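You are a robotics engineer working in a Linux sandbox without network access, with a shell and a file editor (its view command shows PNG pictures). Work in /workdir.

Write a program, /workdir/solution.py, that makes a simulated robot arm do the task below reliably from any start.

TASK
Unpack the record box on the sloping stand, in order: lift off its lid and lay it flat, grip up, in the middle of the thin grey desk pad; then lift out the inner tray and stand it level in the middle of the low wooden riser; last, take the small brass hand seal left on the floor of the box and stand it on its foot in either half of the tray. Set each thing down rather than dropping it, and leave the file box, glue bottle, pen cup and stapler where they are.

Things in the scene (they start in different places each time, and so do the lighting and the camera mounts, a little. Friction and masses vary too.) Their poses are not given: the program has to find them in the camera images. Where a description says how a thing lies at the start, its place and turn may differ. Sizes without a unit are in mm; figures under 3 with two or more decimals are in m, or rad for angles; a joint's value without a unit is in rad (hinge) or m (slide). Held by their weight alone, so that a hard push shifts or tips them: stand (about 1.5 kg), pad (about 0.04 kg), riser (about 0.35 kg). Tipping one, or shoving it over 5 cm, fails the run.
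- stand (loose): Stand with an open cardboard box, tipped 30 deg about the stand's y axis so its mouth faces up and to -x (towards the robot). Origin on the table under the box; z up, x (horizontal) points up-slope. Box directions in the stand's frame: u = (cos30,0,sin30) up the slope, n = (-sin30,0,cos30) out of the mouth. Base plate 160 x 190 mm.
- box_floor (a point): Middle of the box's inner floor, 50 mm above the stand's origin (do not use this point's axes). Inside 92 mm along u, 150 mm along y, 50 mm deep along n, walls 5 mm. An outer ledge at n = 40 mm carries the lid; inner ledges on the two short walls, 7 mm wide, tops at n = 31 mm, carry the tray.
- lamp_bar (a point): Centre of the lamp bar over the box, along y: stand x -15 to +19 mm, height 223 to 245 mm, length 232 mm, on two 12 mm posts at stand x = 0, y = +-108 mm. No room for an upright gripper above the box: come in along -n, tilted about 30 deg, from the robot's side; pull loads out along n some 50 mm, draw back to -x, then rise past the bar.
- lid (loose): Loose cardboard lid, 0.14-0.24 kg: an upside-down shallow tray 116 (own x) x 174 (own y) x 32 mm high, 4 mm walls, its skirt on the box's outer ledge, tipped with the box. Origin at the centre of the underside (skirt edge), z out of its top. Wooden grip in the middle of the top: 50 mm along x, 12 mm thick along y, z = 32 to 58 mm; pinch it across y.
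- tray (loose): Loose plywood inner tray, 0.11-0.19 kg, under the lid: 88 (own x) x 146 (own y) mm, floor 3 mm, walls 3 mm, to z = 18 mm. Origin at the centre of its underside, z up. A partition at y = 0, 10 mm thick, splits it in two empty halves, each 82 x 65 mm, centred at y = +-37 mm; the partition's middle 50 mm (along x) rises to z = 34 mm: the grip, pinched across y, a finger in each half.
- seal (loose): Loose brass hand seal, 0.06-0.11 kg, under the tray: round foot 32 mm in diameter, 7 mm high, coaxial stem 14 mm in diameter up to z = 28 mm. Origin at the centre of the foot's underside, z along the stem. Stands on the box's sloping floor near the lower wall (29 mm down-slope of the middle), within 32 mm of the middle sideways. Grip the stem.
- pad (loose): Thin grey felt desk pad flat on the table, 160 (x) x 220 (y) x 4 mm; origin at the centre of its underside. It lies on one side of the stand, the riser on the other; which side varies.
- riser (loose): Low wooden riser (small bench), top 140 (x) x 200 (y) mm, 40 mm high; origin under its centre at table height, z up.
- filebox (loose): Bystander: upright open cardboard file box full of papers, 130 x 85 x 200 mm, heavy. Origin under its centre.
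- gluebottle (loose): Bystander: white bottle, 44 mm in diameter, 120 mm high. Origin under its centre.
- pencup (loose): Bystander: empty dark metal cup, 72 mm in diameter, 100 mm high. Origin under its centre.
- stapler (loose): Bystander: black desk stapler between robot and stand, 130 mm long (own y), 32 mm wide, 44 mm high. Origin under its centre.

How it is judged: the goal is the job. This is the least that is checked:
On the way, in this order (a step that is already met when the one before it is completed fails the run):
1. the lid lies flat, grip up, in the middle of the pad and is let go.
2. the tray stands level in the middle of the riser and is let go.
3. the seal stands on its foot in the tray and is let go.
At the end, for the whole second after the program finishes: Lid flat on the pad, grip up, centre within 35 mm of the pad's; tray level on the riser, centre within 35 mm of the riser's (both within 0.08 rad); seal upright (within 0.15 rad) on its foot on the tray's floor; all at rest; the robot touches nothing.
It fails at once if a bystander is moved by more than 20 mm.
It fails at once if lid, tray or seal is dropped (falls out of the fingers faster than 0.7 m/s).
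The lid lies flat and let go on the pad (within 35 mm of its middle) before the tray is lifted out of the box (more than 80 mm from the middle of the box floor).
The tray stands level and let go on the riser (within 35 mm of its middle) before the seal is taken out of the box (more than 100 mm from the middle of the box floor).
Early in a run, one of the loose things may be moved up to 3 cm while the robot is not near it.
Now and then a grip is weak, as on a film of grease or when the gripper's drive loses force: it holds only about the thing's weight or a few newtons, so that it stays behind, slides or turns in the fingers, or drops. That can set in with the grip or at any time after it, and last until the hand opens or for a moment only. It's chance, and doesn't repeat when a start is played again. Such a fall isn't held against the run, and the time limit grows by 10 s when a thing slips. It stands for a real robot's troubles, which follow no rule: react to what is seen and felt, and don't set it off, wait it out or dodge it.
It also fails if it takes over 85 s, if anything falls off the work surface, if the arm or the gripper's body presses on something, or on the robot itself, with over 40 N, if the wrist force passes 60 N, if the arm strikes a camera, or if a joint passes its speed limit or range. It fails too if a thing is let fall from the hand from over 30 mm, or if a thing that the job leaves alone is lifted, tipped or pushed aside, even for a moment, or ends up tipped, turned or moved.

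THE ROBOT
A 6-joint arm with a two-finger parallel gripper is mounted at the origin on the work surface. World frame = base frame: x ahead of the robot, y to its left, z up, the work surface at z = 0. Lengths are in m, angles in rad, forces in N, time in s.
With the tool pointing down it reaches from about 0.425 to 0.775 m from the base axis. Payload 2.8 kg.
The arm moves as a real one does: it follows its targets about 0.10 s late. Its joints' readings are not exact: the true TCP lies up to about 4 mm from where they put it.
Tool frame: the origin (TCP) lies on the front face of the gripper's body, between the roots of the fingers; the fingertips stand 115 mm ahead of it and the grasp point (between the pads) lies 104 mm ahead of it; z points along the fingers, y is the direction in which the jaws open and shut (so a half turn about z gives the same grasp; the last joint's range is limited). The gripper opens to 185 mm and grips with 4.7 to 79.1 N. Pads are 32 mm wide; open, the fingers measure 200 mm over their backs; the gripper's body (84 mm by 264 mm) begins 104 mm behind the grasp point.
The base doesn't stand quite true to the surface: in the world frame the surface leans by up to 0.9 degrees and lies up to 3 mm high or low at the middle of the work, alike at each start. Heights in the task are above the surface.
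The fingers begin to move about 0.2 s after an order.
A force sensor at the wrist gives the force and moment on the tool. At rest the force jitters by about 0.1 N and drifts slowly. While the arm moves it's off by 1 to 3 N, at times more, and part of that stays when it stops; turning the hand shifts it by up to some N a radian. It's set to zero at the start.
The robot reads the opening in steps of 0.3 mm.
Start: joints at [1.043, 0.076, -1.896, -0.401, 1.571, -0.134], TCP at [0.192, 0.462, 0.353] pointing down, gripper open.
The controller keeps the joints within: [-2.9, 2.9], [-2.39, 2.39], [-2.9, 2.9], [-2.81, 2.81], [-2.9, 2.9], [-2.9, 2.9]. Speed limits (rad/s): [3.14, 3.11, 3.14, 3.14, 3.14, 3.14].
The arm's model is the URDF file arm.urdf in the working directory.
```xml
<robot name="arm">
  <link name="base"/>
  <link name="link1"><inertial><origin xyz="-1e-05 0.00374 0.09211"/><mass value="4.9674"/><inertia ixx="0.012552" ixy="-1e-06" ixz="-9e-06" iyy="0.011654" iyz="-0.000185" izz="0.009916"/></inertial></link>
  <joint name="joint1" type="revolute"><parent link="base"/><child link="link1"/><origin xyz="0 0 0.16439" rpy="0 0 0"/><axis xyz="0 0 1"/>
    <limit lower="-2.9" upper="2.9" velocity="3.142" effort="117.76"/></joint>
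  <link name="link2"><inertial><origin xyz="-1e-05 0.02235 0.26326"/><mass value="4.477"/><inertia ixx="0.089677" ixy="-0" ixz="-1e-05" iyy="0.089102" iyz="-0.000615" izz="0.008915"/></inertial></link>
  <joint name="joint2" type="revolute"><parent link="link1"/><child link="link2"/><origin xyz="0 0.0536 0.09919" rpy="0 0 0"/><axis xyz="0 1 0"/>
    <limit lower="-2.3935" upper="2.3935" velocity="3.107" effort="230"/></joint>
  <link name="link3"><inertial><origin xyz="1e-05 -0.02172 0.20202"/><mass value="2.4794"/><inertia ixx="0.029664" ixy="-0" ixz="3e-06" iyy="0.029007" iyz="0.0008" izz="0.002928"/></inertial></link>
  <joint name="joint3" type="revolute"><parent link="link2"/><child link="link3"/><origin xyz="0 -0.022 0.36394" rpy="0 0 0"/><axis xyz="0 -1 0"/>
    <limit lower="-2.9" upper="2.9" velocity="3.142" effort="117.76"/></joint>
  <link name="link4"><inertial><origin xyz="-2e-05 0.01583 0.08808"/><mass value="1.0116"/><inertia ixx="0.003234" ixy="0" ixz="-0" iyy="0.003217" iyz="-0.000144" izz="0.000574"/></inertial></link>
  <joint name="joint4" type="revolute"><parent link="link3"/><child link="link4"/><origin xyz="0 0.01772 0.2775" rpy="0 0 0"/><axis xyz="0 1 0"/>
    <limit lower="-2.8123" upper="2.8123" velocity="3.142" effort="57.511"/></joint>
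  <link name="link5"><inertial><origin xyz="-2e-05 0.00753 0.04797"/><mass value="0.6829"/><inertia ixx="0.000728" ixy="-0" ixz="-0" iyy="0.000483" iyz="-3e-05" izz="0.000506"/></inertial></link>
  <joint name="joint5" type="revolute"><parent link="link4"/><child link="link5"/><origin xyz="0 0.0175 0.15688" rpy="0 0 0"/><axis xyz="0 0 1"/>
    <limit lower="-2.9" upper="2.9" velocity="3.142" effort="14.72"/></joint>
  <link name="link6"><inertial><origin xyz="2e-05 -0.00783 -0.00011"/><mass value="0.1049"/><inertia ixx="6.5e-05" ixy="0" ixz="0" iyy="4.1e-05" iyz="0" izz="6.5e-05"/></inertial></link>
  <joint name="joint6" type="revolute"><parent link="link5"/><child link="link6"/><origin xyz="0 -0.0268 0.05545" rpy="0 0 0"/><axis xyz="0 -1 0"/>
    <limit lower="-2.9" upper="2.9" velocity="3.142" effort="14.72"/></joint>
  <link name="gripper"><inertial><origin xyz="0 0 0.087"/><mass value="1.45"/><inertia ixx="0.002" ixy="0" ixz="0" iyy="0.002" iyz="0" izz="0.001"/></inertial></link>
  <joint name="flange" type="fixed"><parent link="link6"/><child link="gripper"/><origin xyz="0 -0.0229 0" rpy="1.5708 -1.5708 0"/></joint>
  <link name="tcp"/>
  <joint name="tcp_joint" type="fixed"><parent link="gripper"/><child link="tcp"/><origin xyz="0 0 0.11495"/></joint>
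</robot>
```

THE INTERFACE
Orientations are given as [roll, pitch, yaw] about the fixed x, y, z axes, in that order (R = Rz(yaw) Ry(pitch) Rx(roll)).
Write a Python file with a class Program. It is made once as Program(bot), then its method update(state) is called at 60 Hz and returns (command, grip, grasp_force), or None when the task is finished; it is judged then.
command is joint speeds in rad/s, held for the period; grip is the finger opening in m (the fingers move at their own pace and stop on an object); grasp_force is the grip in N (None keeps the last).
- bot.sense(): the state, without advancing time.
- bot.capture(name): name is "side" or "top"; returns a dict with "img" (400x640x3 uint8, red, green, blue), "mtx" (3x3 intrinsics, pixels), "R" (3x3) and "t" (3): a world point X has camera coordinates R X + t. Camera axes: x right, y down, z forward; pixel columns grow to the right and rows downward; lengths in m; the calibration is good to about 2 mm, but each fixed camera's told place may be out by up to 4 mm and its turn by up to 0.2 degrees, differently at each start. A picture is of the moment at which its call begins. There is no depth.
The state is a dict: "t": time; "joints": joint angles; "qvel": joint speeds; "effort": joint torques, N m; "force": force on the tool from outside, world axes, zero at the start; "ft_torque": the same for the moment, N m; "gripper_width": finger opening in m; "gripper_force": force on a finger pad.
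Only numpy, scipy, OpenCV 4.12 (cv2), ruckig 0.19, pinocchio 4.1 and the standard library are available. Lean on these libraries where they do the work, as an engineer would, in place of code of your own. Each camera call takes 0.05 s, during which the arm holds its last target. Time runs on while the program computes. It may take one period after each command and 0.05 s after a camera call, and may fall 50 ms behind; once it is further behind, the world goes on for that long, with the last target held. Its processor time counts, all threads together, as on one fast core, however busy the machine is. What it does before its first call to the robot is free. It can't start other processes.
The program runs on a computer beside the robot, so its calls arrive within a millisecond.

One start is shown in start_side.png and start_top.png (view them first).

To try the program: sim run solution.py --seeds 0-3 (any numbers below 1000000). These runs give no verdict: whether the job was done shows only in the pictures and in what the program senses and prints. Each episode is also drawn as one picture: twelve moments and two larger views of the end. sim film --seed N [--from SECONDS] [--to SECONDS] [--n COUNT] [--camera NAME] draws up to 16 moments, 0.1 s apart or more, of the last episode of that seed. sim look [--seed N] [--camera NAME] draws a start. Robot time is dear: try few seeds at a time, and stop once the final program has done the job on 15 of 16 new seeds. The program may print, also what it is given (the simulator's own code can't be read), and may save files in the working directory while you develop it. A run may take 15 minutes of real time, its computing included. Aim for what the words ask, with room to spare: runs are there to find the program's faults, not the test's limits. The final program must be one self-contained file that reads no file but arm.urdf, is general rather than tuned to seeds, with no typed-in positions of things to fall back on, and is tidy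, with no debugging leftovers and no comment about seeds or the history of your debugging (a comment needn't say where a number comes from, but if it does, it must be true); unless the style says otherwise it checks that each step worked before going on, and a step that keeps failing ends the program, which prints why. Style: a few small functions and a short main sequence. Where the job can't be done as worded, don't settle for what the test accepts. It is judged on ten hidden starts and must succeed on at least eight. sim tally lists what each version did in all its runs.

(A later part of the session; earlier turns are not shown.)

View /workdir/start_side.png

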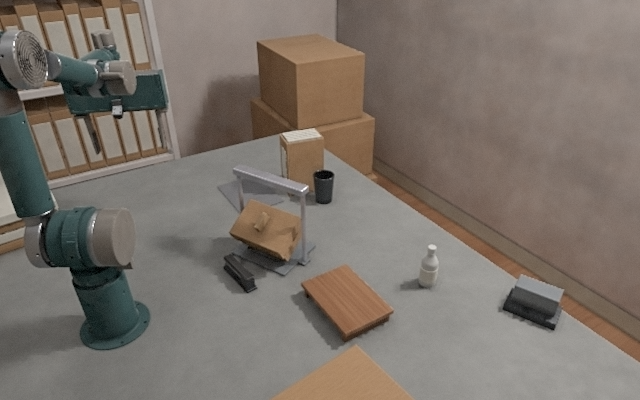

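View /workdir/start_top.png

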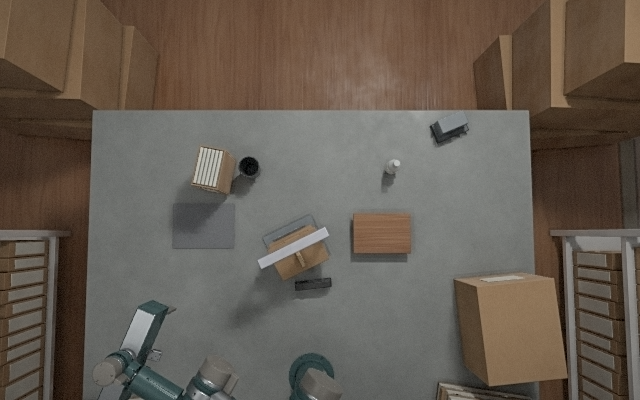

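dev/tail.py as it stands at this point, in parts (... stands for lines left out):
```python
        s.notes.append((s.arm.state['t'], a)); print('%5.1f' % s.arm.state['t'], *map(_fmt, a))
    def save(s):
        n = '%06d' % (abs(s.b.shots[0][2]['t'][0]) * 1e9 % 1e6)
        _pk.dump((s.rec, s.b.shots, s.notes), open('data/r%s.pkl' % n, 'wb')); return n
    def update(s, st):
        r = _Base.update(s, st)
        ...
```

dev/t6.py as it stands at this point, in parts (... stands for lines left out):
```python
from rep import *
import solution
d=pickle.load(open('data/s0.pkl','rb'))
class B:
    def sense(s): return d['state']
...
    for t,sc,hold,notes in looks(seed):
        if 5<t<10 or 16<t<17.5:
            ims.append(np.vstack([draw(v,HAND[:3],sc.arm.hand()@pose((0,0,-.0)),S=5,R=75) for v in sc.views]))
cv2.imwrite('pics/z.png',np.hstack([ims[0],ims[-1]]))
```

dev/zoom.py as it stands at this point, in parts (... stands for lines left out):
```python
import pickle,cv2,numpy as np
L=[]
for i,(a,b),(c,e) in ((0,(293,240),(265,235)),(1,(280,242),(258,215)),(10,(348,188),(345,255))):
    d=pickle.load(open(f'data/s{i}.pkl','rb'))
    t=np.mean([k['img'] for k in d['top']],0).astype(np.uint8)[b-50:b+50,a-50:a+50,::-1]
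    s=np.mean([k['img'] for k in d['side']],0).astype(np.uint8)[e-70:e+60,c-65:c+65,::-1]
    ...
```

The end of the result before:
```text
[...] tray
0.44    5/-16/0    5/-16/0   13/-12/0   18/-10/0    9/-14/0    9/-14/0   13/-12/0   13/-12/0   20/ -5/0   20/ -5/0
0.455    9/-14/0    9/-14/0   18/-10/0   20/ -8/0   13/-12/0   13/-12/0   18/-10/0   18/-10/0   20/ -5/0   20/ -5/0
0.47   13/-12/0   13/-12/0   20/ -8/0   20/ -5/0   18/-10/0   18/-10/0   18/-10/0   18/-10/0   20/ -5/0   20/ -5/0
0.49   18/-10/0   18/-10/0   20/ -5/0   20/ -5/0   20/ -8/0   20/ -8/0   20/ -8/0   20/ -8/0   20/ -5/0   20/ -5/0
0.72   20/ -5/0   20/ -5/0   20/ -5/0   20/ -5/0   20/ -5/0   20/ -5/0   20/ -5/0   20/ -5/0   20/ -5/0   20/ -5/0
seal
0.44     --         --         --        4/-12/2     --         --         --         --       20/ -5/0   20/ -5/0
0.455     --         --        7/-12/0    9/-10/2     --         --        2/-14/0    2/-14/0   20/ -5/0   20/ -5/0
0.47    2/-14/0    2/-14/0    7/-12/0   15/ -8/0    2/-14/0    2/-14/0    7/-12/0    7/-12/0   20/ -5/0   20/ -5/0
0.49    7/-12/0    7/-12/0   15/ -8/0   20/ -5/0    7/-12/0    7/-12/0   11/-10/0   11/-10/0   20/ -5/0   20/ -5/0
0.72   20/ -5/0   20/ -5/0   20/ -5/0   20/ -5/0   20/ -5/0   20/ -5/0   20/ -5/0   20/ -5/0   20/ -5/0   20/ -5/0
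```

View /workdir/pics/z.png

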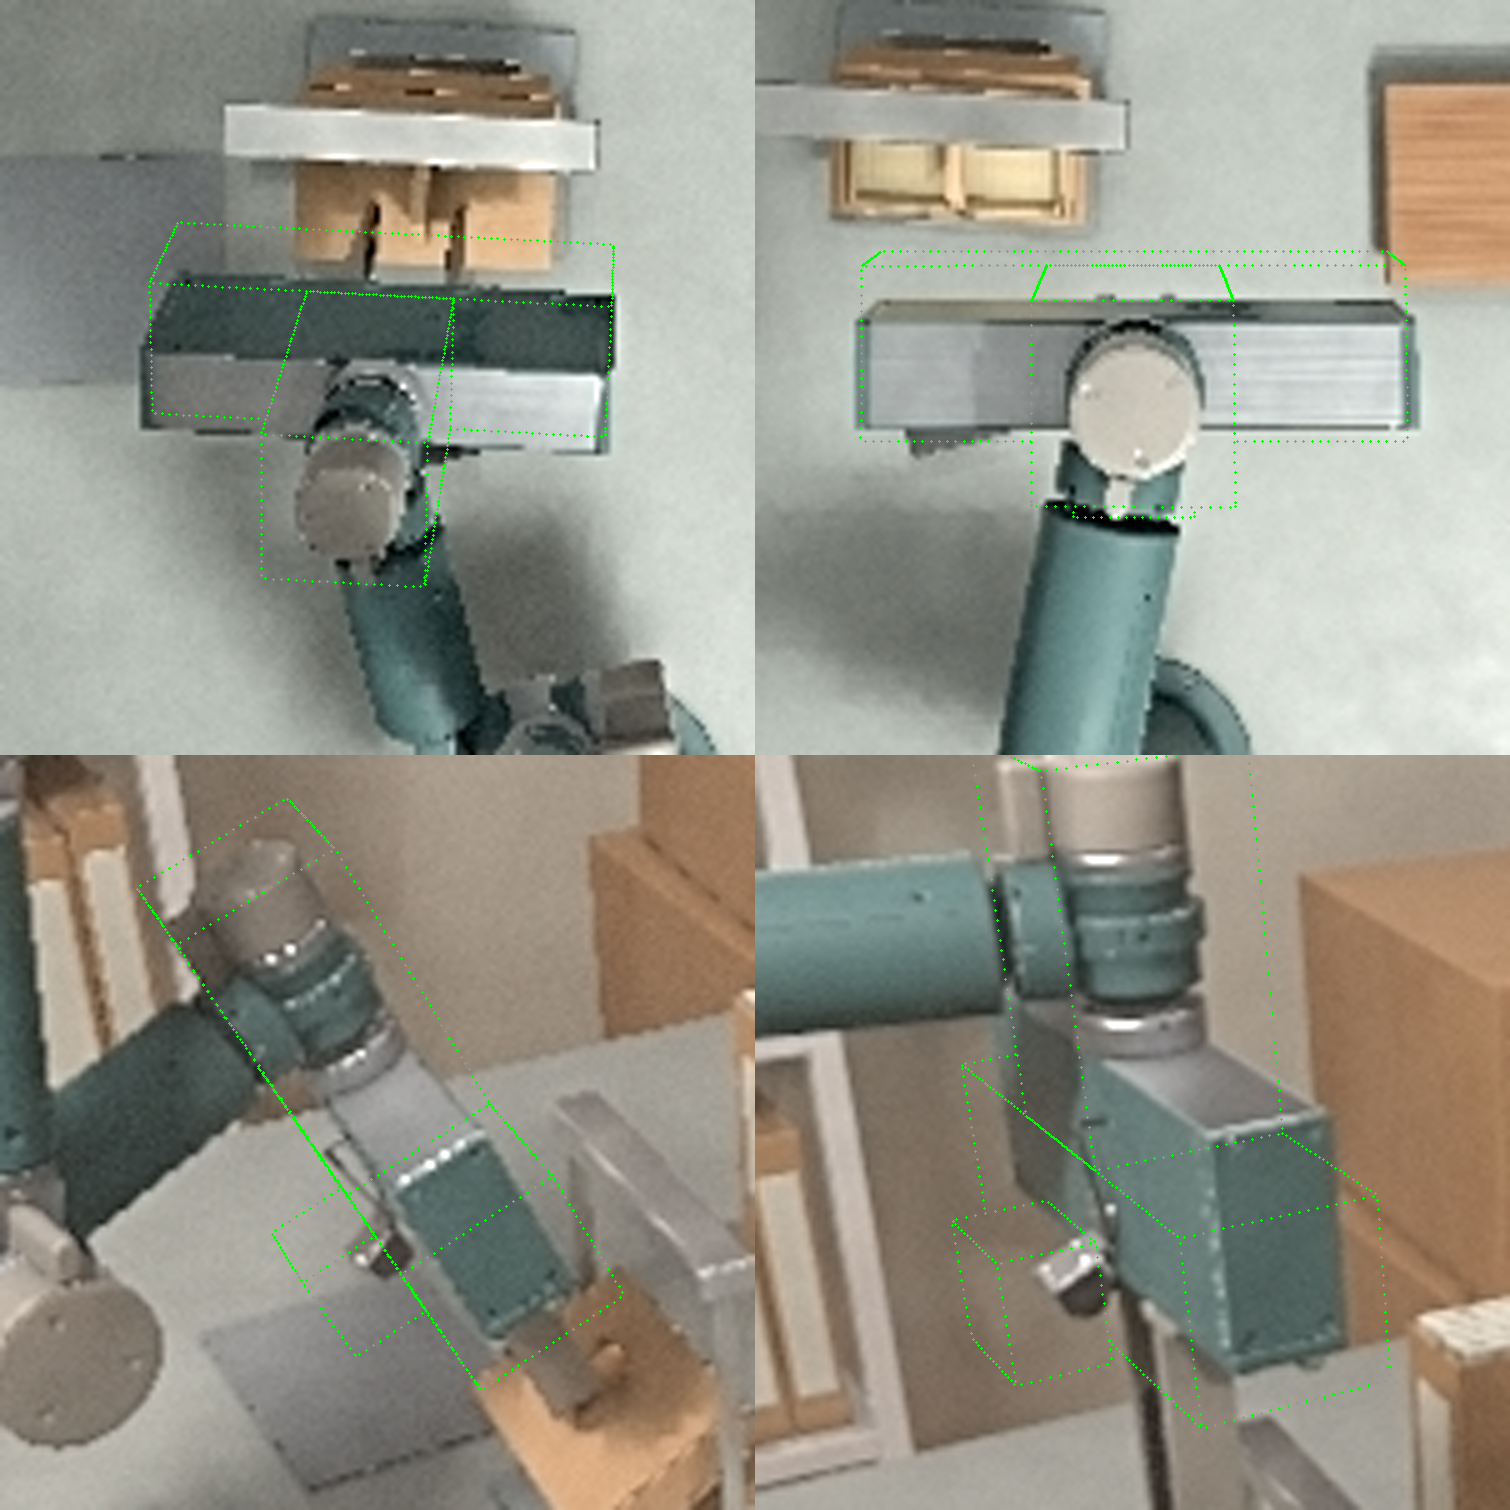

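```bash
cd /workdir; cp solution.py dev/old1.py; cat > solution.py <<'E'
"""Unpack the record box: lid onto the pad, tray onto the riser, seal into the tray.

The cameras place things to within a few millimetres; slow touches do the rest. Every step is
checked, and a load that ends up in the wrong place is found and picked up again.

Poses are 4x4 matrices in the world frame. The hand frame lies between the fingertips, with z
back along the fingers and y along the jaws' travel. A shape is a list of blocks.
"""
from dataclasses import dataclass
from functools import cached_property
from itertools import product

import cv2
import numpy as np
import pinocchio as pin
from scipy.ndimage import convolve1d

cv2.setNumThreads(1)
norm, inv, rad = np.linalg.norm, np.linalg.inv, np.radians
DT = 1 / 60
UP = np.array([0, 0, 1.0])


class Trouble(Exception):
    """A step did not work; it may be tried again."""


# ---------------------------------------------------------------- geometry

def pose(xyz=(0, 0, 0), yaw=0.0, tilt=0.0, roll=0.0):
    """A positive tilt raises the frame's x axis."""
    T = np.eye(4)
    T[:3, :3] = pin.rpy.rpyToMatrix(float(roll), float(-tilt), float(yaw))
    T[:3, 3] = xyz
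    return T


def apply(T, points):
    return np.asarray(points) @ T[:3, :3].T + T[:3, 3]


def shifted(T, step):
    return pose(step) @ T


def heading(T):
    return np.arctan2(-T[0, 1], T[1, 1])


def lean(T):
    return np.arccos(np.clip(T[2, 2], -1, 1))


def alike(A, B, distance, angle):
    offset = inv(A) @ B
    return norm(offset[:3, 3]) < distance and norm(pin.log3(offset[:3, :3])) < angle


def line(*corners):
    """Closely spaced poses along straight lines through the corners."""
    poses = [corners[0]]
    for a, b in zip(corners, corners[1:]):
        turn = pin.log3(a[:3, :3].T @ b[:3, :3])
        n = 1 + int(max(norm(b[:3, 3] - a[:3, 3]) / 0.015, norm(turn) / 0.08))
        for share in np.arange(1, n + 1) / n:
            poses.append(a + share * (b - a))
            poses[-1][:3, :3] = a[:3, :3] @ pin.exp3(share * turn)
    return poses


def distances(points):
    """The distance along a chain of points to each of them."""
    return np.r_[0, np.cumsum(norm(np.diff(points, axis=0), axis=1))]


def block(x, y, z, frame=np.eye(4)):
    """(pose, half sizes) from extents in mm; a single number means plus and minus that."""
    low, high = np.array([(-e, e) if np.isscalar(e) else e for e in (x, y, z)]).T / 1000
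    return frame @ pose((low + high) / 2), (high - low) / 2


def walls(x, y, z, thickness, frame=np.eye(4)):
    """Four walls whose outsides lie at plus and minus x and y."""
    return [block(*extents, z, frame) for extents in (((-x, thickness - x), y), ((x - thickness, x), y),
                                                      (x, (-y, thickness - y)), (x, (y - thickness, y)))]


def moved(shape, T):
    return [(T @ frame, half) for frame, half in shape]


def edges(shape, step=0.008):
    """Points along the edges of a shape, and the edges' directions there."""
    points, directions = [], []
    for (frame, half), axis, a, b in product(shape, range(3), (-1, 1), (-1, 1)):
        n = int(2 * half[axis] / step)
        if n > 1:
            p = np.c_[(np.arange(n) + 0.5) * 2 / n - 1, np.full(n, a), np.full(n, b)]
            points.append(apply(frame, np.roll(p, axis, axis=1) * half))
            directions.append(np.tile(frame[:3, axis], (n, 1)))
    return np.vstack(points), np.vstack(directions)


def hidden(points, eye, shape):
    """Which of the points the shape hides from the eye."""
    frames = np.array([frame for frame, _ in shape])
    half = np.array([half for _, half in shape])[:, None] - 1e-4
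    start = (points - frames[:, None, :3, 3]) @ frames[:, :3, :3]
    ray = (eye - points) @ frames[:, :3, :3] + 1e-12
    a, b = (-half - start) / ray, (half - start) / ray
    enter, leave = np.minimum(a, b).max(2), np.maximum(a, b).min(2)
    return ((enter < leave) & (leave > 0)).any(0)


def clearances(points, poses, shape):
    """For each pose, the distance from the points it carries to the shape."""
    poses = np.array(poses)
    world = points @ poses[:, :3, :3].transpose(0, 2, 1) + poses[:, None, :3, 3]
    gaps = []
    for frame, half in shape:
        outside = np.maximum(abs((world - frame[:3, 3]) @ frame[:3, :3]) - half, 0)
        gaps.append(np.einsum('ijk,ijk->ij', outside, outside).min(1))
    return np.sqrt(np.min(gaps, axis=0))


# ---------------------------------------------------------------- the things

BOX = pose((0, 0, 0.05), tilt=rad(30))          # the box floor's (u, y, n) in the stand's frame
LAMP = [block((-15, 19), 116, (223, 245)), block(6, (102, 114), (6, 223)), block(6, (-114, -102), (6, 223))]
SHAPES = {
    'stand': LAMP + [block(80, 95, (0, 6)), block(49, 78, (-4, 0), BOX)]
    + walls(51, 80, (-5, 50), 5, BOX) + walls(58, 87, (36, 40), 8, BOX),
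    'pad': [block(80, 110, (0, 4))],
    'riser': [block(70, 100, (30, 40))],
    'filebox': [block(65, 42.5, (0, 200))],
    'lid': [block(58, 87, (0, 32)), block(25, 6, (32, 58))],
    'tray': walls(44, 73, (0, 18), 3) + [block(43, 72, (1, 3)), block(42, 5, (2, 18)), block(25, 5, (17, 34))],
    'seal': [block(16, 16, (0, 7)), block(7, 7, (7, 28))],
}


@dataclass(eq=False)
class Load:
    """A thing to be moved; heights and offsets are in its own frame."""
    name: str
    target: str
    level: float        # height, in the target's frame, of the surface it is set on
    seat: np.ndarray    # its pose when packed, in the stand's frame
    thickness: float    # of the part that is pinched
    floor: float        # height of the surface beside that part
    grasp: tuple        # where the fingertips go
    lift: float         # travel that frees it from the box


LID = Load('lid', 'pad', 0.004, BOX @ pose((-0.002, 0, 0.040)), 0.012, 0.032, (-0.003, 0, 0.036), 0.025)
TRAY = Load('tray', 'riser', 0.040, BOX @ pose((-0.001, 0, 0.031)), 0.010, 0.003, (-0.004, 0, 0.010), 0.034)
SEAL = Load('seal', 'tray', 0.003, BOX @ pose((-0.030, 0, 0)), 0.014, 0.0, (0.003, 0, 0.010), 0.063)
LOADS = (LID, TRAY, SEAL)
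CLOSED_BOX = LAMP + moved(SHAPES['lid'], LID.seat)

BODY = [block((-62, 28), 134, (115, 220)), block(35, 35, (220, 355))]   # gripper body, and wrist
BODY_POINTS = edges(BODY, 0.014)[0]
HAND_POINTS = edges(BODY + [block(16, 32.5, (12, 115))], 0.014)[0]      # with the open fingers
OPENING = 0.050
GENTLE, LIGHT, FIRM = 5.0, 8.0, 60.0            # grip forces: centring, setting down, carrying
CARRY_HEIGHT = 0.14                             # of a load's underside: above bottle, cup and stapler
CRUISE_HEIGHT = 0.17                            # of the empty fingertips
WALL_ROOM = 0.007                               # extra room at the box's lower wall on the way to the seal
VANTAGE = pose((0.35, 0, 0.32))                 # hand drawn back and up, out of the cameras' way


# ---------------------------------------------------------------- vision

STANDING = [0.02, 0.02, 0.003, 0.003, 0.003, 0.1]       # how far a pose may be out: 3 shifts, 3 turns
TUMBLED = [0.02, 0.02, 0.02, 0.2, 0.2, 0.2]
WARMTH = {'riser': 0.6, 'filebox': 0.2, 'stand': 0.6, 'pad': -0.6}      # weight of wood colour in a match


class View:
    """A camera's picture as log brightness and two colour contrasts, with its calibration."""

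    def __init__(self, shots):
        self.K, self.R, self.t = (shots[0][key] for key in ('mtx', 'R', 't'))
        self.eye = -self.R.T @ self.t
        self.rgb = np.mean([shot['img'] for shot in shots], axis=0, dtype=np.float32)
        self.img = cv2.transform(cv2.log(self.rgb + 10), np.float32([[1 / 3] * 3, [2, -2, 0], [1, 1, -2]]))
        middle = self.img[150:350:4, 200:440]
        self.noise = np.median(norm(np.diff(middle, axis=1), axis=2))
        self.table_colour = np.median(middle[..., 2])

    def project(self, points):
        c = (points @ self.R.T + self.t) @ self.K.T
        return c[..., :2] / c[..., 2:]

    def unproject(self, pixel, z):
        ray = self.R.T @ inv(self.K) @ [*pixel, 1]
        return self.eye + ray * (z - self.eye[2]) / ray[2]

    def normals(self, points, directions):
        along = self.project(points + 1e-3 * directions) - self.project(points)
        return along[:, ::-1] * [1, -1] / norm(along, axis=1, keepdims=True)

    @cached_property
    def field(self):
        """Per pixel: the edge direction, as a doubled angle, and how wood-coloured it is."""
        smooth = cv2.GaussianBlur(self.img, (0, 0), 0.8)
        gx, gy = (cv2.Sobel(smooth, -1, *d, ksize=1) for d in ((1, 0), (0, 1)))
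        xx, xy, yy = (cv2.transform(p, np.ones((1, 3))) for p in (gx * gx, gx * gy, gy * gy))
        energy = xx + yy + 0.04 ** 2
        warm = np.clip((smooth[..., 2] - self.table_colour - 0.2) * 4, 0, 1)
        return cv2.merge([(xx - yy) / energy, 2 * xy / energy, warm])

    @cached_property
    def brass(self):
        """Per pixel: how much yellower it is than its surroundings."""
        smooth = cv2.GaussianBlur(self.rgb, (0, 0), 1.5)
        yellow = cv2.transform(cv2.log(smooth + 10) + smooth / 100, np.float32([[-1, 3, -2]]))
        return yellow - cv2.GaussianBlur(yellow, (0, 0), 5)

    def erase(self, shape):
        """Keep the edges of something already identified out of later searches."""
        mask = np.zeros(self.img.shape[:2], np.uint8)
        for part in shape:
            corners = np.rint(self.project(edges([part], 0.004)[0])).astype(np.int32)
            cv2.fillConvexPoly(mask, cv2.convexHull(corners), 1)
        self.field[cv2.dilate(mask, np.ones((5, 5))) > 0, :2] = 0


def sample(image, pixels):
    return cv2.remap(image, pixels.astype(np.float32), None, cv2.INTER_LINEAR, borderMode=cv2.BORDER_REPLICATE)


def best_first(results):
    return sorted(results, key=lambda result: -result[0])


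def outlines(view, shape, poses):
    """For each pose: the shape's visible edge points and their doubled angles in the picture."""
    points, directions = edges(shape)
    for T in poses:
        seen = ~hidden(points, apply(inv(T), view.eye), shape)
        world = apply(T, points[seen])
        nx, ny = view.normals(world, directions[seen] @ T[:3, :3].T).T
        yield T, world, np.c_[nx * nx - ny * ny, 2 * nx * ny]


def search(view, shape, guesses, radius, warmth):
    """Slide each guess up to `radius` pixels to its best match: (match, pose) pairs, best first."""
    found = []
    for T, points, angles in outlines(view, shape, guesses):
        pixels = view.project(points)
        corner = pixels.min(0).astype(int)
        at = np.rint(pixels - corner).astype(np.int32)
        template = np.zeros((*(at.max(0)[::-1] + 1), 3), np.float32)
        cv2.fillConvexPoly(template, cv2.convexHull(at), (0, 0, 1))
        template *= warmth / template.sum()
        np.add.at(template[..., :2], (at[:, 1], at[:, 0]), angles / len(at))
        low, high = np.maximum(corner - radius, 0), corner + at.max(0) + 1 + radius
        region = view.field[low[1]:high[1], low[0]:high[0]]
        if np.all(np.greater_equal(region.shape, template.shape)):
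            _, match, _, best = cv2.minMaxLoc(cv2.matchTemplate(region, template, cv2.TM_CCORR))
            middle = points.mean(0)
            step = view.unproject(view.project(middle) + low + best - corner, middle[2]) - middle
            found.append((match, shifted(T, step)))
    return best_first(found)


def search_height(top, side, shape, found):
    """Slide each result of a top search along its line of sight to its best match from the side."""
    results = []
    for (match, _), (T, points, angles) in zip(found, outlines(side, shape, [T for _, T in found])):
        sight = top.eye - T[:3, 3]
        steps = np.outer(np.arange(-0.005, 0.11, 0.004) - points[:, 2].min(), sight / sight[2])
        matches = (sample(side.field, side.project(points + steps[:, None]))[..., :2] * angles).sum(2).mean(1)
        results.append((match + matches.max(), shifted(T, steps[matches.argmax()])))
    return best_first(results)


def nearest_edges(view, pixels, normals, width, contrast):
    """Look across each predicted edge point: (offset to the edge seen, trust in it, support at the point)."""
    across = np.arange(-6, 6.1, 0.5)
    probes = pixels[:, None] + across[:, None] * normals[:, None]
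    profile = sum(sample(view.img, probes + s * normals[:, None, ::-1] * [1, -1]) for s in (-1, 0, 1)) / 3
    step, across = norm(profile[:, 2:] - profile[:, :-2], axis=2) + 1e-6, across[1:-1]
    edge = (step / cv2.dilate(step, np.ones((1, 7)))) ** 4 / (1 + (contrast ** 2 + view.noise ** 2) / step ** 2)
    weight = edge * np.exp(-0.5 * (across / width) ** 2)
    total = weight.sum(1) + 1e-9
    return weight @ across / total, total / (total + 0.5), edge[:, abs(across) < 0.6].max(1)


def fit(views, shape, T, spread, screens, contrast):
    """Pull a shape's visible edges onto the pictures' edges: (score from 0 to 1, pose).

    Each picture may also shift by a pixel or so, which absorbs its camera's calibration error.
    """
    points, directions = edges(shape)
    visible = [~hidden(apply(T, points), view.eye, moved(shape, T) + screens) for view in views]
    prior = np.r_[spread, [1.2] * 2 * len(views)] ** -2.0
    x, T = np.zeros(len(prior)), T.copy()
    for width in (2.5, 2, 1.5, 1.2, 1, 0.8, 0.7, 0.7):
        A, b, supports = np.diag(prior), -prior * x, [np.zeros(10)]
        for k, (view, seen) in enumerate(zip(views, visible)):
            if seen.any():
                p, shift = apply(T, points[seen]), slice(6 + 2 * k, 8 + 2 * k)
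                pixels, n = view.project(p), view.normals(p, directions[seen] @ T[:3, :3].T)
                offset, trust, support = nearest_edges(view, pixels + x[shift], n, width, contrast)
                J = np.zeros((len(p), len(x)))
                J[:, :3] = 1e4 * ((view.project(p + 1e-4 * np.eye(3)[:, None]) - pixels) * n).sum(2).T
                J[:, 3:6], J[:, shift] = np.cross(p - T[:3, 3], J[:, :3]), n
                A, b = A + J.T * trust @ J, b + J.T * trust @ offset
                supports.append(support)
        dx = np.linalg.solve(A, b)
        x += dx
        T[:3, :3], T[:3, 3] = pin.exp3(dx[3:6]) @ T[:3, :3], T[:3, 3] + dx[:3]
    return np.concatenate(supports).mean(), T


class Scene:
    """Where the things are, as far as is known."""

    def __init__(self, bot, arm):
        self.bot, self.arm, self.poses, self.views = bot, arm, {}, []

    def look(self, frames=2):
        self.views = [View([self.bot.capture(name) for _ in range(frames)]) for name in ('top', 'side')]

    def shape(self, *without):
        return [part for name, T in self.poses.items() if name not in without for part in moved(SHAPES[name], T)]

    def seat(self, load):
        return self.poses['stand'] @ load.seat

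    def in_box(self, load):
        """Whether a load sits in the box the way it was packed."""
        offset = inv(self.seat(load)) @ self.poses[load.name]
        room = (0.07, 0.07, 0.001) if load is SEAL else 0.001
        return bool(np.all(abs(offset[:3, 3]) < room) and lean(offset) < 0.01)

    def in_place(self, load):
        offset = inv(self.poses[load.target]) @ self.poses[load.name]
        x, y, z = offset[:3, 3]
        central = abs(x) < 0.03 and 0.014 < abs(y) < 0.06 if load is SEAL else np.hypot(x, y) < 0.015
        return central and abs(z - load.level) < 0.014 and lean(offset) < 0.06

    def best_fit(self, name, guesses, spread=STANDING, closed=False):
        shape, parts = (CLOSED_BOX, ['stand', 'lid', 'tray', 'seal']) if closed else (SHAPES[name], [name, 'seal'])
        screens, contrast = self.shape(*parts) + self.arm.shape(), 0.02 if name == 'pad' else 0.05
        return best_first(fit(self.views, shape, T, spread, screens, contrast) for T in guesses)[0]

    def survey(self):
        """Find the furniture anywhere within the arm's reach."""
        top = self.views[0]
        for name, warmth in WARMTH.items():
            shape, tiles, radius = SHAPES[name], product([0.6], (-0.3, 0.3)), 75
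            if name == 'stand':     # tall enough to look different from place to place: smaller tiles
                shape, tiles, radius = CLOSED_BOX, product((0.5, 0.66), (-0.16, 0, 0.16)), 32
            guesses = [pose((*tile, 0), yaw) for tile in tiles for yaw in rad(np.arange(-44, 45, 4))]
            found = search(top, shape, guesses, radius, warmth)
            guesses = [T for match, T in found[:4] if match >= 0.8 * found[0][0]]
            score, self.poses[name] = self.best_fit(name, guesses, closed=name == 'stand')
            if score < 0.3:
                raise Trouble(f'cannot find the {name}')
            top.erase(moved(shape, self.poses[name]))
        self.poses.update({load.name: self.seat(load) for load in LOADS})

    def track(self, name):
        """Follow a piece of furniture that may have been nudged; tells whether it has been."""
        old, packed = self.poses[name], [load for load in LOADS if name == 'stand' and self.in_box(load)]
        closed = LID in packed
        guesses = [old @ pose(yaw=yaw) for yaw in rad([-10, -5, 0, 5, 10])]
        found = search(self.views[0], CLOSED_BOX if closed else SHAPES[name], guesses, 13, WARMTH[name])
        score, T = self.best_fit(name, [old] + [T for _, T in found[:2]], closed=closed)
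        change = inv(old) @ T
        scatter = 0.01 if name in ('stand', 'filebox') and not closed else 0.005
        if score < 0.4 or (norm(change[:2, 3]) < scatter and abs(heading(change)) < 0.035):
            return False
        motion = old @ pose((*change[:2, 3], 0), heading(change)) @ inv(old)
        for thing in [name] + [load.name for load in packed]:
            self.poses[thing] = motion @ self.poses[thing]
        return True

    def confirm(self, load):
        """Whether the lid or tray is seen where it was set down."""
        known = self.poses[load.name]
        score, T = self.best_fit(load.name, [known])
        if score < 0.47 or not alike(known, T, 0.015, 0.1):
            return False
        if not alike(known, T, 0.008, 0.05):
            self.poses[load.name] = T
        return True

    def find_fallen(self, load):
        """Find the lid or tray near where it was lost: back in the box, lying flat, or askew."""
        name, shape, last, seat = load.name, SHAPES[load.name], self.poses[load.name], self.seat(load)
        turns = product(rad(np.arange(-80, 91, 10)), rad([-20, 0, 15, 30, 45, 60]), rad([-20, 0, 20]))
        guesses = [pose((*last[:2, 3], 0.03), heading(last) + yaw, tilt, roll) for yaw, tilt, roll in turns]
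        found = search_height(*self.views, shape, search(self.views[0], shape, guesses, 45, 0.5)[:40])
        askew_score, askew = self.best_fit(name, [T for _, T in found[:8]], TUMBLED)
        flat_score, flat = self.best_fit(name, [pose(askew[:3, 3], heading(askew))])
        seat_score, seated = self.best_fit(name, [seat])
        # A free fit always scores a little higher, so the two likely poses get a head start.
        score, T = best_first([(askew_score, askew), (flat_score + 0.06, flat),
                               ((seat_score + 0.08) * alike(seat, seated, 0.01, 0.1), seat)])[0]
        if score < 0.52:
            raise Trouble(f'cannot see the {name} lying grip up')
        self.poses[name] = T

    def yellowest(self, frame, half_x, half_y):
        """The likeliest place for the seal on a rectangular surface: (score, pose)."""
        grid = np.mgrid[-half_x:half_x + 1e-4:0.002, -half_y:half_y:0.002, 0:1].T[0]
        middles = apply(frame, grid + 0.012 * UP)
        yellow = np.array([sample(view.brass, view.project(middles)).ravel() for view in self.views])
        likely = np.argsort(-yellow[0])[:1500]
        screens, (top, side) = self.shape('seal') + self.arm.shape(), yellow[:, likely]
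        top_hidden, side_hidden = (hidden(middles.reshape(-1, 3)[likely], view.eye, screens) for view in self.views)
        scores = top * ~top_hidden + np.where(side_hidden, 0.3 * top * ~top_hidden, 0.7 * side)
        return scores.max(), frame @ pose(grid.reshape(-1, 3)[likely[scores.argmax()]])

    def find_seal(self):
        """Look for the seal on every surface it could stand on, the likelier ones first."""
        stand, tray, riser, lid, seal = (self.poses[name] for name in ('stand', 'tray', 'riser', 'lid', 'seal'))
        best = (0, None)
        for surface in ((stand @ BOX, 0.030, 0.056), (shifted(tray, 0.003 * UP), 0.027, 0.056),
                        (shifted(riser, 0.040 * UP), 0.07, 0.1), (shifted(lid, 0.032 * UP), 0.058, 0.087),
                        (pose((*seal[:2, 3], stand[2, 3]), heading(stand)), 0.2, 0.2)):
            found = self.yellowest(*surface)
            if found[0] > 1.15 * best[0]:
                best = found
        if best[0] < 0.35:
            raise Trouble('cannot see the seal')
        self.poses['seal'] = best[1]


# ---------------------------------------------------------------- the arm

class Arm:
    """Kinematics and motions. A motion is a generator that sets the targets once per period."""
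    TCP = pose((0, 0, 0.115), roll=np.pi)                   # in the hand frame
    LOW = np.array([-2.8, -2.3, -2.84, -2.33, 0.5, -2.8])   # joints 3 and 4: short of folding onto itself
    HIGH = np.array([2.8, 2.3, -0.25, 2.3, 2.64, 2.8])
    LINKS = {2: block(55, (-60, 80), (-60, 420)), 3: block(50, (-70, 50), (-50, 320)),
             4: block(45, (-40, 60), (-45, 255))}

    def __init__(self, bot):
        self.model = pin.buildModelFromUrdf('arm.urdf')
        self.data, self.tcp = self.model.createData(), self.model.getFrameId('tcp')
        self.state = bot.sense()
        self.q, self.opening, self.force = np.array(self.state['joints']), OPENING, GENTLE
        self.load, self.in_hand = None, np.eye(4)           # what is held, and its pose in the hand frame
        self.faltered = False                               # whether the grip on it has ever been weak

    def sense(self, state):
        self.state = state
        self.faltered = self.load is not None and (self.faltered or self.weak())

    def weak(self):
        return self.state['gripper_force'] < 0.8 * self.force

    def dropped(self):
        return self.load is not None and self.state['gripper_width'] < self.load.thickness - 0.004

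    def hand(self, q=None):
        """The hand's pose: as measured, or at the given joint angles."""
        pin.framesForwardKinematics(self.model, self.data, np.array(self.state['joints']) if q is None else q)
        return self.data.oMf[self.tcp].homogeneous @ inv(self.TCP)

    def shape(self):
        """Blocks round the hand and the links, to tell what they hide from the cameras."""
        parts = moved(BODY + [block(18, 500 * self.state['gripper_width'] + 10, (0, 115))], self.hand())
        return parts + [(self.data.oMi[i].homogeneous @ frame, half) for i, (frame, half) in self.LINKS.items()]

    def solve(self, T, q, room=0.0):
        """Joint angles near q, at least `room` inside the limits, that put the hand at T; or None."""
        goal = pin.SE3(T @ self.TCP)
        for _ in range(40):
            J = pin.computeFrameJacobian(self.model, self.data, q, self.tcp)
            pin.framesForwardKinematics(self.model, self.data, q)
            error = pin.log6(self.data.oMf[self.tcp].actInv(goal)).vector
            if norm(error) < 1e-5:
                return q if np.all((q > self.LOW + room) & (q < self.HIGH - room)) else None
            step = np.linalg.solve(J.T @ J + 1e-6 * np.eye(6), J.T @ error)
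            q = q + step * min(1, 0.3 / abs(step).max())
        return None

    def solve_path(self, poses, q, room=0.0):
        path = []
        for T in poses:
            q = self.solve(T, q, room)
            if q is None:
                return None
            path.append(q)
        return np.array(path)

    def reaches(self, poses):
        """Whether the hand can pass through the poses with something to spare."""
        elbow_up = np.array([np.arctan2(poses[0][1, 3], poses[0][0, 3]), 0.4, -2, -0.8, np.pi / 2, 0])
        return self.solve_path(poses, elbow_up, room=0.06) is not None

    def wait(self, seconds):
        for _ in range(round(seconds / DT)):
            yield

    def mean_force(self, seconds):
        forces = []
        for _ in self.wait(seconds):
            yield
            forces.append(self.state['force'])
        return np.mean(forces, axis=0)

    def brake(self, step):
        for share in np.linspace(1, 0, 9)[1:]:
            self.q = self.q + share * step
            yield

    def check_load(self):
        if self.dropped():
            raise Trouble(f'the {self.load.name} slipped out of the fingers')

    def follow(self, poses, speed, until=lambda: False):
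        """Move through closely spaced poses at the speed(s) given, with smoothed corners and ends."""
        path = self.solve_path(poses, self.q)
        if path is None:
            raise Trouble('the way is out of reach')
        lengths = np.diff(distances([T[:3, 3] for T in poses]))
        times = np.r_[0, np.cumsum(np.maximum(lengths / speed, abs(np.diff(path, axis=0)).max(1) / 1.5) + 1e-6)]
        ticks, window = np.arange(-10 * DT, times[-1] + 11 * DT, DT), np.hanning(23)
        dense = np.transpose([np.interp(ticks, times, angles) for angles in path.T])
        zero = self.state['force']
        for q in convolve1d(dense, window / window.sum(), axis=0, mode='nearest'):
            step, self.q = q - self.q, q
            yield
            if norm(self.state['force'] - zero) > 15:
                yield from self.brake(-step)
                raise Trouble('the hand ran into something')
            if self.dropped() or until():
                yield from self.brake(step)
                break
        self.check_load()

    def move(self, goal, speed, until=lambda: False):
        yield from self.follow(line(self.hand(self.q), goal), speed, until)

    def nudge(self, shift):
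        q = self.solve(shifted(self.hand(self.q), shift), self.q)
        if q is None:
            raise Trouble('the way is out of reach')
        self.q = q

    def touch(self, direction, distance, back_off, firmness=2.5, speed=0.01):
        """Creep until something resists, then back off; returns the hand's pose at the contact."""
        yield from self.wait(0.12)
        zero, push = (yield from self.mean_force(0.08)), 0
        for _ in self.wait(distance / speed):
            self.nudge(direction * speed * DT)
            yield
            self.check_load()
            push = (push + (zero - self.state['force']) @ direction) / 2
            if push > firmness:
                contact = self.hand()
                self.nudge(-direction * speed * 0.12)       # the target runs this far ahead of the arm
                yield from self.move(shifted(self.hand(self.q), -direction * back_off), 0.06)
                return contact
        raise Trouble('felt nothing where a surface should be')

    def centre(self, thickness):
        """Close gently, giving way sideways until both fingers touch."""
        self.opening, self.force = 0.0, GENTLE
        zero, sideways, calm = (yield from self.mean_force(0.2)), self.hand()[:3, 1], 0
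        for _ in self.wait(2.0):
            push = (self.state['force'] - zero) @ sideways
            if abs(push) > 2:
                self.nudge(sideways * np.sign(push) * 0.012 * DT)
            calm = calm + 1 if abs(push) <= 2 and self.state['gripper_width'] < thickness + 0.002 else 0
            if calm > 6:
                return
            yield

    def pinch(self, load, in_hand):
        """Grip the load, and grip again if the pads do not press as hard as ordered."""
        for _ in range(3):
            yield from self.centre(load.thickness)
            if abs(self.state['gripper_width'] - load.thickness) > 0.003:
                raise Trouble(f'the fingers did not close on the {load.name} as they should')
            self.force = FIRM
            yield from self.wait(0.35)
            if not self.weak():
                self.load, self.in_hand = load, in_hand
                return
            print(f'The grip on the {load.name} is weak: gripping again.')
            yield from self.release(load.thickness + 0.02)
        raise Trouble(f'the grip on the {load.name} stays weak')

    def lighten(self):
        """Ease a sound grip, so that the load can settle in the fingers when it lands."""
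        if not self.weak():
            self.force = LIGHT

    def release(self, opening):
        self.load, self.in_hand, self.opening = None, np.eye(4), opening
        yield from self.wait(0.5)


# ---------------------------------------------------------------- planning

def routes(stand, start, goal, height):
    """Chains of points from start to goal, round the front of the stand or over it; shortest first."""
    def in_front(x, y, z):
        return np.r_[apply(stand, (x, y, 0))[:2], z]

    def ways_out(point, z):
        x, y, _ = apply(inv(stand), point)
        near_lamp = x > -0.12 and abs(y) < 0.2
        return [np.r_[point[:2], max(z, point[2])]] + ([in_front(-0.125, y, z)] if near_lamp else [])

    found = []
    for z in (height, height + 0.13):
        detours = [[]] + [[in_front(x, y, z)] for x in (-0.14, -0.2) for y in (-0.3, -0.2, 0, 0.2, 0.3)]
        found += [[start, first, *detour, last, goal]
                  for first, detour, last in product(ways_out(start, z), detours, ways_out(goal, z))]
    return sorted(found, key=lambda route: distances(route)[-1])


def plan_way(arm, scene, goal):
    """A clear way for the hand, or the load in it, level while in the open: (hand poses, speeds)."""
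    load, start = arm.load, arm.hand(arm.q) @ arm.in_hand
    points, obstacles = apply(inv(arm.in_hand), HAND_POINTS), scene.shape('pad', 'seal', load and load.name)
    if load:
        points = np.vstack([points, edges(SHAPES[load.name], 0.012)[0]])
    yaws, best = np.unwrap([heading(start), heading(goal)]), (-0.018, None)
    for route in routes(scene.poses['stand'], start[:3, 3], goal[:3, 3], CARRY_HEIGHT if load else CRUISE_HEIGHT):
        along = distances(route[1:-1])
        level = [pose(p, np.interp(s, [0, along[-1] + 1e-6], yaws)) for p, s in zip(route[1:-1], along)]
        poses = line(start, *level, goal)
        gaps, along = clearances(points, poses, obstacles), distances([T[:3, 3] for T in poses])
        # Keep 30 mm clear, except near the ends, where there may be less room than that.
        wanted = np.minimum(0.03, np.minimum(gaps[0] + 0.1 * along, gaps[-1] + 0.1 * (along[-1] - along)) - 0.005)
        spare, hands = (gaps - wanted).min(), [T @ inv(arm.in_hand) for T in poses]
        if spare > best[0] and arm.solve_path(hands, arm.q) is not None:
            best = spare, (hands, np.clip(8 * gaps[1:], 0.15, 0.33 if load else 0.55))
            if spare >= 0:
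                break
    if best[1] is None:
        raise Trouble('found no clear way')
    return best[1]


def plan_grasp(arm, scene, load, T, entry):
    """The hand's pose in the load's frame when gripping, and after the lift.

    The pinch leaves the hand free to tilt about the jaws' axis. In the box it tilts as much as
    the lamp bar asks for, but no more than the elbow allows, and may straighten as it lifts.
    """
    obstacles, points = scene.shape('pad', 'seal', load.name), BODY_POINTS
    options = product([0], rad([-5, -8, -10, -12, -14, -16, -18]), (0, 2.5 * load.lift))
    if not scene.in_box(load):
        spins = [0, 180, 45, -45, 90, -90] if load is SEAL else [0, 180]
        options, points = product(rad(spins), rad([0, -10, 10, -20, 20, -30, 30, -40]), [0]), HAND_POINTS
    best = (0.003, None)
    for spin, tilt, straighten in options:
        grasp = pose(yaw=spin) @ pose(load.grasp, tilt=tilt)
        lifted = shifted(grasp, (0.001, 0, load.lift)) @ pose(tilt=-straighten)
        lowest = shifted(grasp, entry + (load.floor - grasp[2, 3]) * UP)
        poses = [T @ P for P in line(lowest, shifted(lifted, entry), lifted, grasp)]
        awkward = abs(tilt) + 10 * straighten + abs(heading(poses[0]))
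        merit = min(clearances(points, poses, obstacles).min(), 0.025) - 0.001 * awkward
        if merit > best[0] and arm.reaches(poses):
            best = merit, (grasp, lifted)
    if best[1] is None:
        raise Trouble(f'cannot reach the {load.name}')
    return best[1]


def plan_spot(arm, scene, load):
    """The load's pose on its target: lined up with it if the hand has room."""
    target, obstacles = scene.poses[load.target], scene.shape('pad', 'riser', 'lid', 'tray', 'seal')
    sides = (-0.0375, 0.0375) if load is SEAL else [0]
    best = (-np.inf, None)
    for turn, side, flip in product(rad([0, 10, -10, 20, -20, 35, -35, 60, -60, 90, -90]), sides, (0, np.pi)):
        T = pose(apply(target, (0, side, load.level)), heading(target) + turn + flip)
        hands = [shifted(T, z * UP) @ inv(arm.in_hand) for z in (-0.01, 0.04, CARRY_HEIGHT - T[2, 3])]
        gap = clearances(HAND_POINTS, hands, obstacles).min()
        merit = min(gap, 0.02) - 0.008 * abs(turn) - 0.001 * abs(heading(hands[0])) - 0.001 * norm(T[:2, 3])
        if gap > 0.008 and merit > best[0] and arm.reaches(hands):
            best = merit, T
    if best[1] is None:
        raise Trouble(f'no room to set the {load.name} down')
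    return best[1]


# ---------------------------------------------------------------- the job

class Program:
    def __init__(self, bot):
        self.arm = Arm(bot)
        self.scene = Scene(bot, self.arm)
        self.bias = np.zeros(3)     # where the fingers find the box, less where the cameras see it
        self.lost = False           # whether the load may have ended up somewhere unplanned
        self.steps = self.main()

    def update(self, state):
        arm, before = self.arm, self.arm.q
        arm.sense(state)
        try:
            next(self.steps)
        except StopIteration:
            return None
        except Trouble as trouble:
            print(f'Giving up: {trouble}.')
            return None
        return (arm.q - before) / DT, arm.opening, arm.force

    def main(self):
        yield from self.look(frames=3)
        self.scene.survey()
        for load in LOADS:
            yield from self.deliver(load)
        print('Done: the lid is on the pad, the tray on the riser and the seal in the tray.')

    def deliver(self, load):
        """Move a load to its target, from wherever it is, until it is seen to be there."""
        arm, reason = self.arm, 'it does not stay where it is put'
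        for _ in range(6):
            try:
                if not arm.load:
                    yield from self.inspect(load)
                    if self.scene.in_place(load):
                        return
                    yield from self.pick(load)
                yield from self.place(load)
            except Trouble as trouble:
                reason = str(trouble)
                print(f'At {arm.state["t"]:.1f} s: {reason}.')
                if arm.dropped():
                    self.scene.poses[load.name], self.lost = arm.hand() @ arm.in_hand, True
                    yield from arm.release(OPENING)
        raise Trouble(f'could not get the {load.name} onto the {load.target}: {reason}')

    def look(self, frames=2):
        yield from self.arm.wait(0.15)
        self.scene.look(frames)

    def travel(self, goal):
        yield from self.arm.follow(*plan_way(self.arm, self.scene, goal))

    def inspect(self, load):
        """Draw back and see where the load and the furniture are now."""
        scene = self.scene
        if not alike(self.arm.hand(), VANTAGE, 0.01, 0.05):
            yield from self.travel(VANTAGE)
        yield from self.look()
        scene.track('stand')
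        scene.track('filebox')
        if load is SEAL:
            scene.find_seal()
        else:
            scene.track(load.target)
            if self.lost or not (scene.in_box(load) or scene.confirm(load)):
                scene.find_fallen(load)
        self.lost = False

    def aim(self, load):
        """The load's pose for the fingers to go to, and whether it is the seal at the box's lower wall."""
        T = self.scene.poses[load.name]
        if not self.scene.in_box(load):
            return T, False
        u, y, _ = apply(inv(self.scene.seat(load)), T[:3, 3])
        at_wall = load is SEAL and u < 0.01
        y = np.clip(y, -0.028, 0.028)       # keeps the outer finger off the tray's ledge
        return shifted(self.scene.seat(load) @ pose((0 if at_wall else u, y, 0)), self.bias), at_wall

    def pick(self, load):
        """Grip the load and lift it free; if that fails, open the hand and back out."""
        arm, scene = self.arm, self.scene
        T, at_wall = self.aim(load)
        entry = np.array([WALL_ROOM * at_wall, 0, 0])
        grasp, lifted = plan_grasp(arm, scene, load, T, entry)
        above, arm.opening = T @ shifted(lifted, entry), OPENING
        yield from self.travel(above)
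        if scene.in_box(LID):
            yield from self.look()
            if scene.track('stand'):
                raise Trouble('the stand has moved')
        try:
            yield from self.feel_way_in(load, T, shifted(grasp, entry))
            if at_wall:
                yield from arm.touch(-T[:3, 0], 0.025, grasp[0, 3])
            yield from arm.pinch(load, inv(grasp))
            if scene.in_box(load):
                self.bias += apply(inv(T), arm.hand()[:3, 3])[1] * T[:3, 1]
            yield from self.lift(load, inv(grasp) @ lifted)
        except Trouble:
            self.lost = True
            yield from arm.release(OPENING)
            yield from arm.move(above, 0.08)
            raise

    def feel_way_in(self, load, T, grasp):
        """Lower the open fingers until they touch the surface beside the grip, then rise to its height."""
        boxed, up = self.scene.in_box(load), T[:3, 2]
        touching = load.floor + 0.016 * abs(grasp[2, 0])    # a tilted finger lands on its corner
        margin = 0.008 if boxed and self.bias.any() else 0.013
        yield from self.arm.move(T @ shifted(grasp, (touching + margin - grasp[2, 3]) * UP), 0.1)
        contact = yield from self.arm.touch(-up, margin + 0.015, max(grasp[2, 3] - touching, 0.001))
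        if boxed:
            self.bias += (apply(inv(T), contact[:3, 3])[2] - touching) * up

    def lift(self, load, motion):
        """Lift the load free and have a last look at its target; put it back if the grip falters."""
        arm, gripped = self.arm, self.arm.hand(self.arm.q)
        yield from arm.move(gripped @ motion, 0.1, until=lambda: arm.faltered)
        if load is not SEAL and not arm.faltered:
            yield from self.look()
            self.scene.track(load.target)
            yield
        if arm.faltered:
            arm.lighten()
            yield from arm.move(gripped @ pose(0.002 * UP), 0.06)
            raise Trouble(f'the grip on the {load.name} faltered, so it was put back')

    def place(self, load):
        """Carry the load over, lower it until it lands, and let go."""
        arm = self.arm
        T = plan_spot(arm, self.scene, load)
        yield from self.travel(shifted(T, 0.03 * UP))
        arm.lighten()
        if not arm.faltered:        # otherwise it may hang lower than it did
            yield from arm.move(shifted(T, 0.012 * UP) @ inv(arm.in_hand), 0.05)
        contact = yield from arm.touch(-UP, 0.045, 0, firmness=4.0)
        self.scene.poses[load.name] = shifted(T, np.clip((contact @ arm.in_hand - T)[2, 3], -0.006, 0.006) * UP)
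        yield from arm.release(load.thickness + 0.016)
        yield from arm.move(shifted(arm.hand(arm.q), 0.04 * UP), 0.15)
E
cat > dev/tail.py <<'E'


# ======== development logging (not part of the solution) ========
import pickle as _pk
np.set_printoptions(precision=3, suppress=True, linewidth=220)
_Base = Program; _P = []
def _fmt(a):
    if isinstance(a, np.ndarray) and a.shape == (4, 4):
        return '%s%s' % ((a[:3, 3] * 1000).round(1), np.degrees(pin.rpy.matrixToRpy(a[:3, :3].copy())).round(1))
    if isinstance(a, (float, np.floating)): return '%.3f' % a
    if isinstance(a, Load): return a.name
    if isinstance(a, tuple): return ' '.join(map(_fmt, a))
    return str(a)
def _log(*a):
    s = _P[0]; s.notes.append((s.arm.state['t'], _fmt(a))); print('%5.1f' % s.arm.state['t'], _fmt(a))
def _wrap(o, n, f):
    g = o[n] if isinstance(o, dict) else getattr(o, n)
    def w(*a, **k):
        r = g(*a, **k); f(r, *a, **k); return r
    o.__setitem__(n, w) if isinstance(o, dict) else setattr(o, n, w)
_wrap(Scene, 'best_fit', lambda r, s, n, g, sp=STANDING, closed=False: _log('fit', n, 'T' if sp is TUMBLED else 'S', *r))
_wrap(Scene, 'track', lambda r, s, n: r and _log('NUDGED', n, s.poses[n]))
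_wrap(Scene, 'yellowest', lambda r, *a: _log('yellow', *r))
_wrap(Scene, 'find_fallen', lambda r, s, l: _log('FALLEN', l, s.poses[l.name], s.in_box(l)))
_wrap(Scene, 'in_place', lambda r, s, l: r and _log('inplace', l, inv(s.poses[l.target]) @ s.poses[l.name]))
_wrap(globals(), 'plan_grasp', lambda r, *a: _log('grasp', *r))
_wrap(globals(), 'plan_spot', lambda r, *a: _log('spot', r))
_t = Arm.touch
def _touch(s, d, *a, **k):
    h = s.hand(); r = yield from _t(s, d, *a, **k); _log('touch', d.round(1), 1000 * float((r - h)[:3, 3] @ d), _P[0].bias * 1000); return r
Arm.touch = _touch
class _Bot:
    def __init__(s, bot): s.bot, s.shots = bot, []
    def sense(s): return s.bot.sense()
    def capture(s, name):
        k = s.bot.capture(name); s.shots.append((name, s.owner.arm.state, k, dict(s.owner.scene.poses))); return k
class Program(_Base):
    def __init__(s, bot):
        s.b = _Bot(bot); s.b.owner = s; s.rec = []; s.notes = []; _P[:] = [s]
        _Base.__init__(s, s.b); s.saved = 0; s.weak = 0
    def save(s):
        n = '%06d' % (abs(s.b.shots[0][2]['t'][0]) * 1e9 % 1e6)
        _pk.dump((s.rec, s.b.shots, s.notes), open('data/r%s.pkl' % n, 'wb')); return n
    def update(s, st):
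        r = _Base.update(s, st); a = s.arm
        s.rec.append((st, a.q, a.opening, a.force, a.load.name if a.load else ''))
        s.weak = s.weak + 1 if a.load and a.weak() else 0
        if s.weak == 2: _log('WEAK', a.load.name, st['gripper_force'], a.force, st['gripper_width'])
        if r is None or (st['t'] > 84 and not s.saved): s.saved = 1; print('ID', s.save())
        return r
E
cat > dev/t6.py <<'E'
from rep import *
import solution
d=pickle.load(open('data/s0.pkl','rb'))
class B:
    def sense(s): return d['state']
P=Program(B()); sc=P.scene
for L in LOADS:
  print(L.name)
  for x in (.43,.445,.46,.49,.72):
    row=[]
    for y,yaw in ((0,0),(0,-8),(0,-30),(0,30),(.07,0),(-.07,-16),(.14,8),(-.14,-25),(-.14,35),(.14,-35)):
        S=pose((x,y,0),rad(yaw)); sc.poses={'stand':S,L.name:S@L.seat}; e=np.array([WALL_ROOM*(L is SEAL),0,0])
        try:
            g,l=plan_grasp(P.arm,sc,L,S@L.seat,e); c=clearances(BODY_POINTS,[S@L.seat@p for p in line(shifted(g,e+(L.floor-g[2,3])*UP),shifted(l,e))],moved(LAMP,S)).min()
            row.append('%4.0f/%3.0f/%3.0f'%(c*1e3,np.degrees(lean(g)),np.degrees(lean(l))))
        except Trouble: row.append('     --     ')
    print('%.3f'%x,*row)
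for seed in (1,8,9):
  for t,sc,hold,notes in looks(seed):
    if 2<t<18:
        sc.poses.setdefault('tray',sc.seat(TRAY)); sc.poses.setdefault('seal',sc.seat(SEAL))
        print(seed,t,[round(v.noise,3) for v in sc.views],'%.2f'%sc.best_fit('pad',[sc.poses['pad']])[0],sc.track('pad'),fmt(sc.poses['pad']),'%.2f'%sc.best_fit('pad',[sc.poses['pad']])[0])
E
OMP_NUM_THREADS=1 python3 dev/t6.py
sim run dev/grab.py --seeds 16-55 > log.txt; grep -E "^seed|ID" log.txt | paste - - | awk '{gsub(":","",$2); print $2,$NF}' | while read s n; do mv data/g$n.pkl data/s$s.pkl; done
cat > dev/t7.py <<'E'
from rep import *
class B:
    def sense(s): return d['state']
ims=[]
for i in range(56):
    d=pickle.load(open(f'data/s{i}.pkl','rb')); sc=Scene(None,Arm(B())); sc.views=[View(d[c][:3]) for c in('top','side')]
    o=[]; bf=sc.best_fit
    def w(n,*a,**k):
        r=bf(n,*a,**k); o.append('%s %.2f %s %3.0f |'%(n[:4],r[0],(r[1][:3,3]*1e3).round().astype(int),np.degrees(heading(r[1])))); return r
    sc.best_fit=w
    try: sc.survey()
    except Trouble as e: o.append(str(e))
    print(i,*o)
    v=sc.views[0]; im=np.clip(v.rgb[...,::-1]*1.2,0,255).astype(np.uint8).copy()
    for n,c in(('pad',(0,255,0)),('riser',(255,0,0)),('filebox',(0,0,255)),('stand',(255,0,255))):
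        F,h=moved(SHAPES[n],sc.poses[n])[0]
        for p in v.project(apply(F,np.array([[1,1,1],[1,-1,1],[-1,1,1],[-1,-1,1]])*h)): cv2.circle(im,tuple(np.rint(p).astype(int)),2,c,-1)
    ims.append(cv2.putText(im[105:325,135:495].copy(),str(i),(3,14),0,.5,(0,255,255),1))
cv2.imwrite('pics/z.png',np.vstack([np.hstack(ims[16+r*5:21+r*5]) for r in range(8)]))
E
OMP_NUM_THREADS=1 python3 dev/t7.py
```

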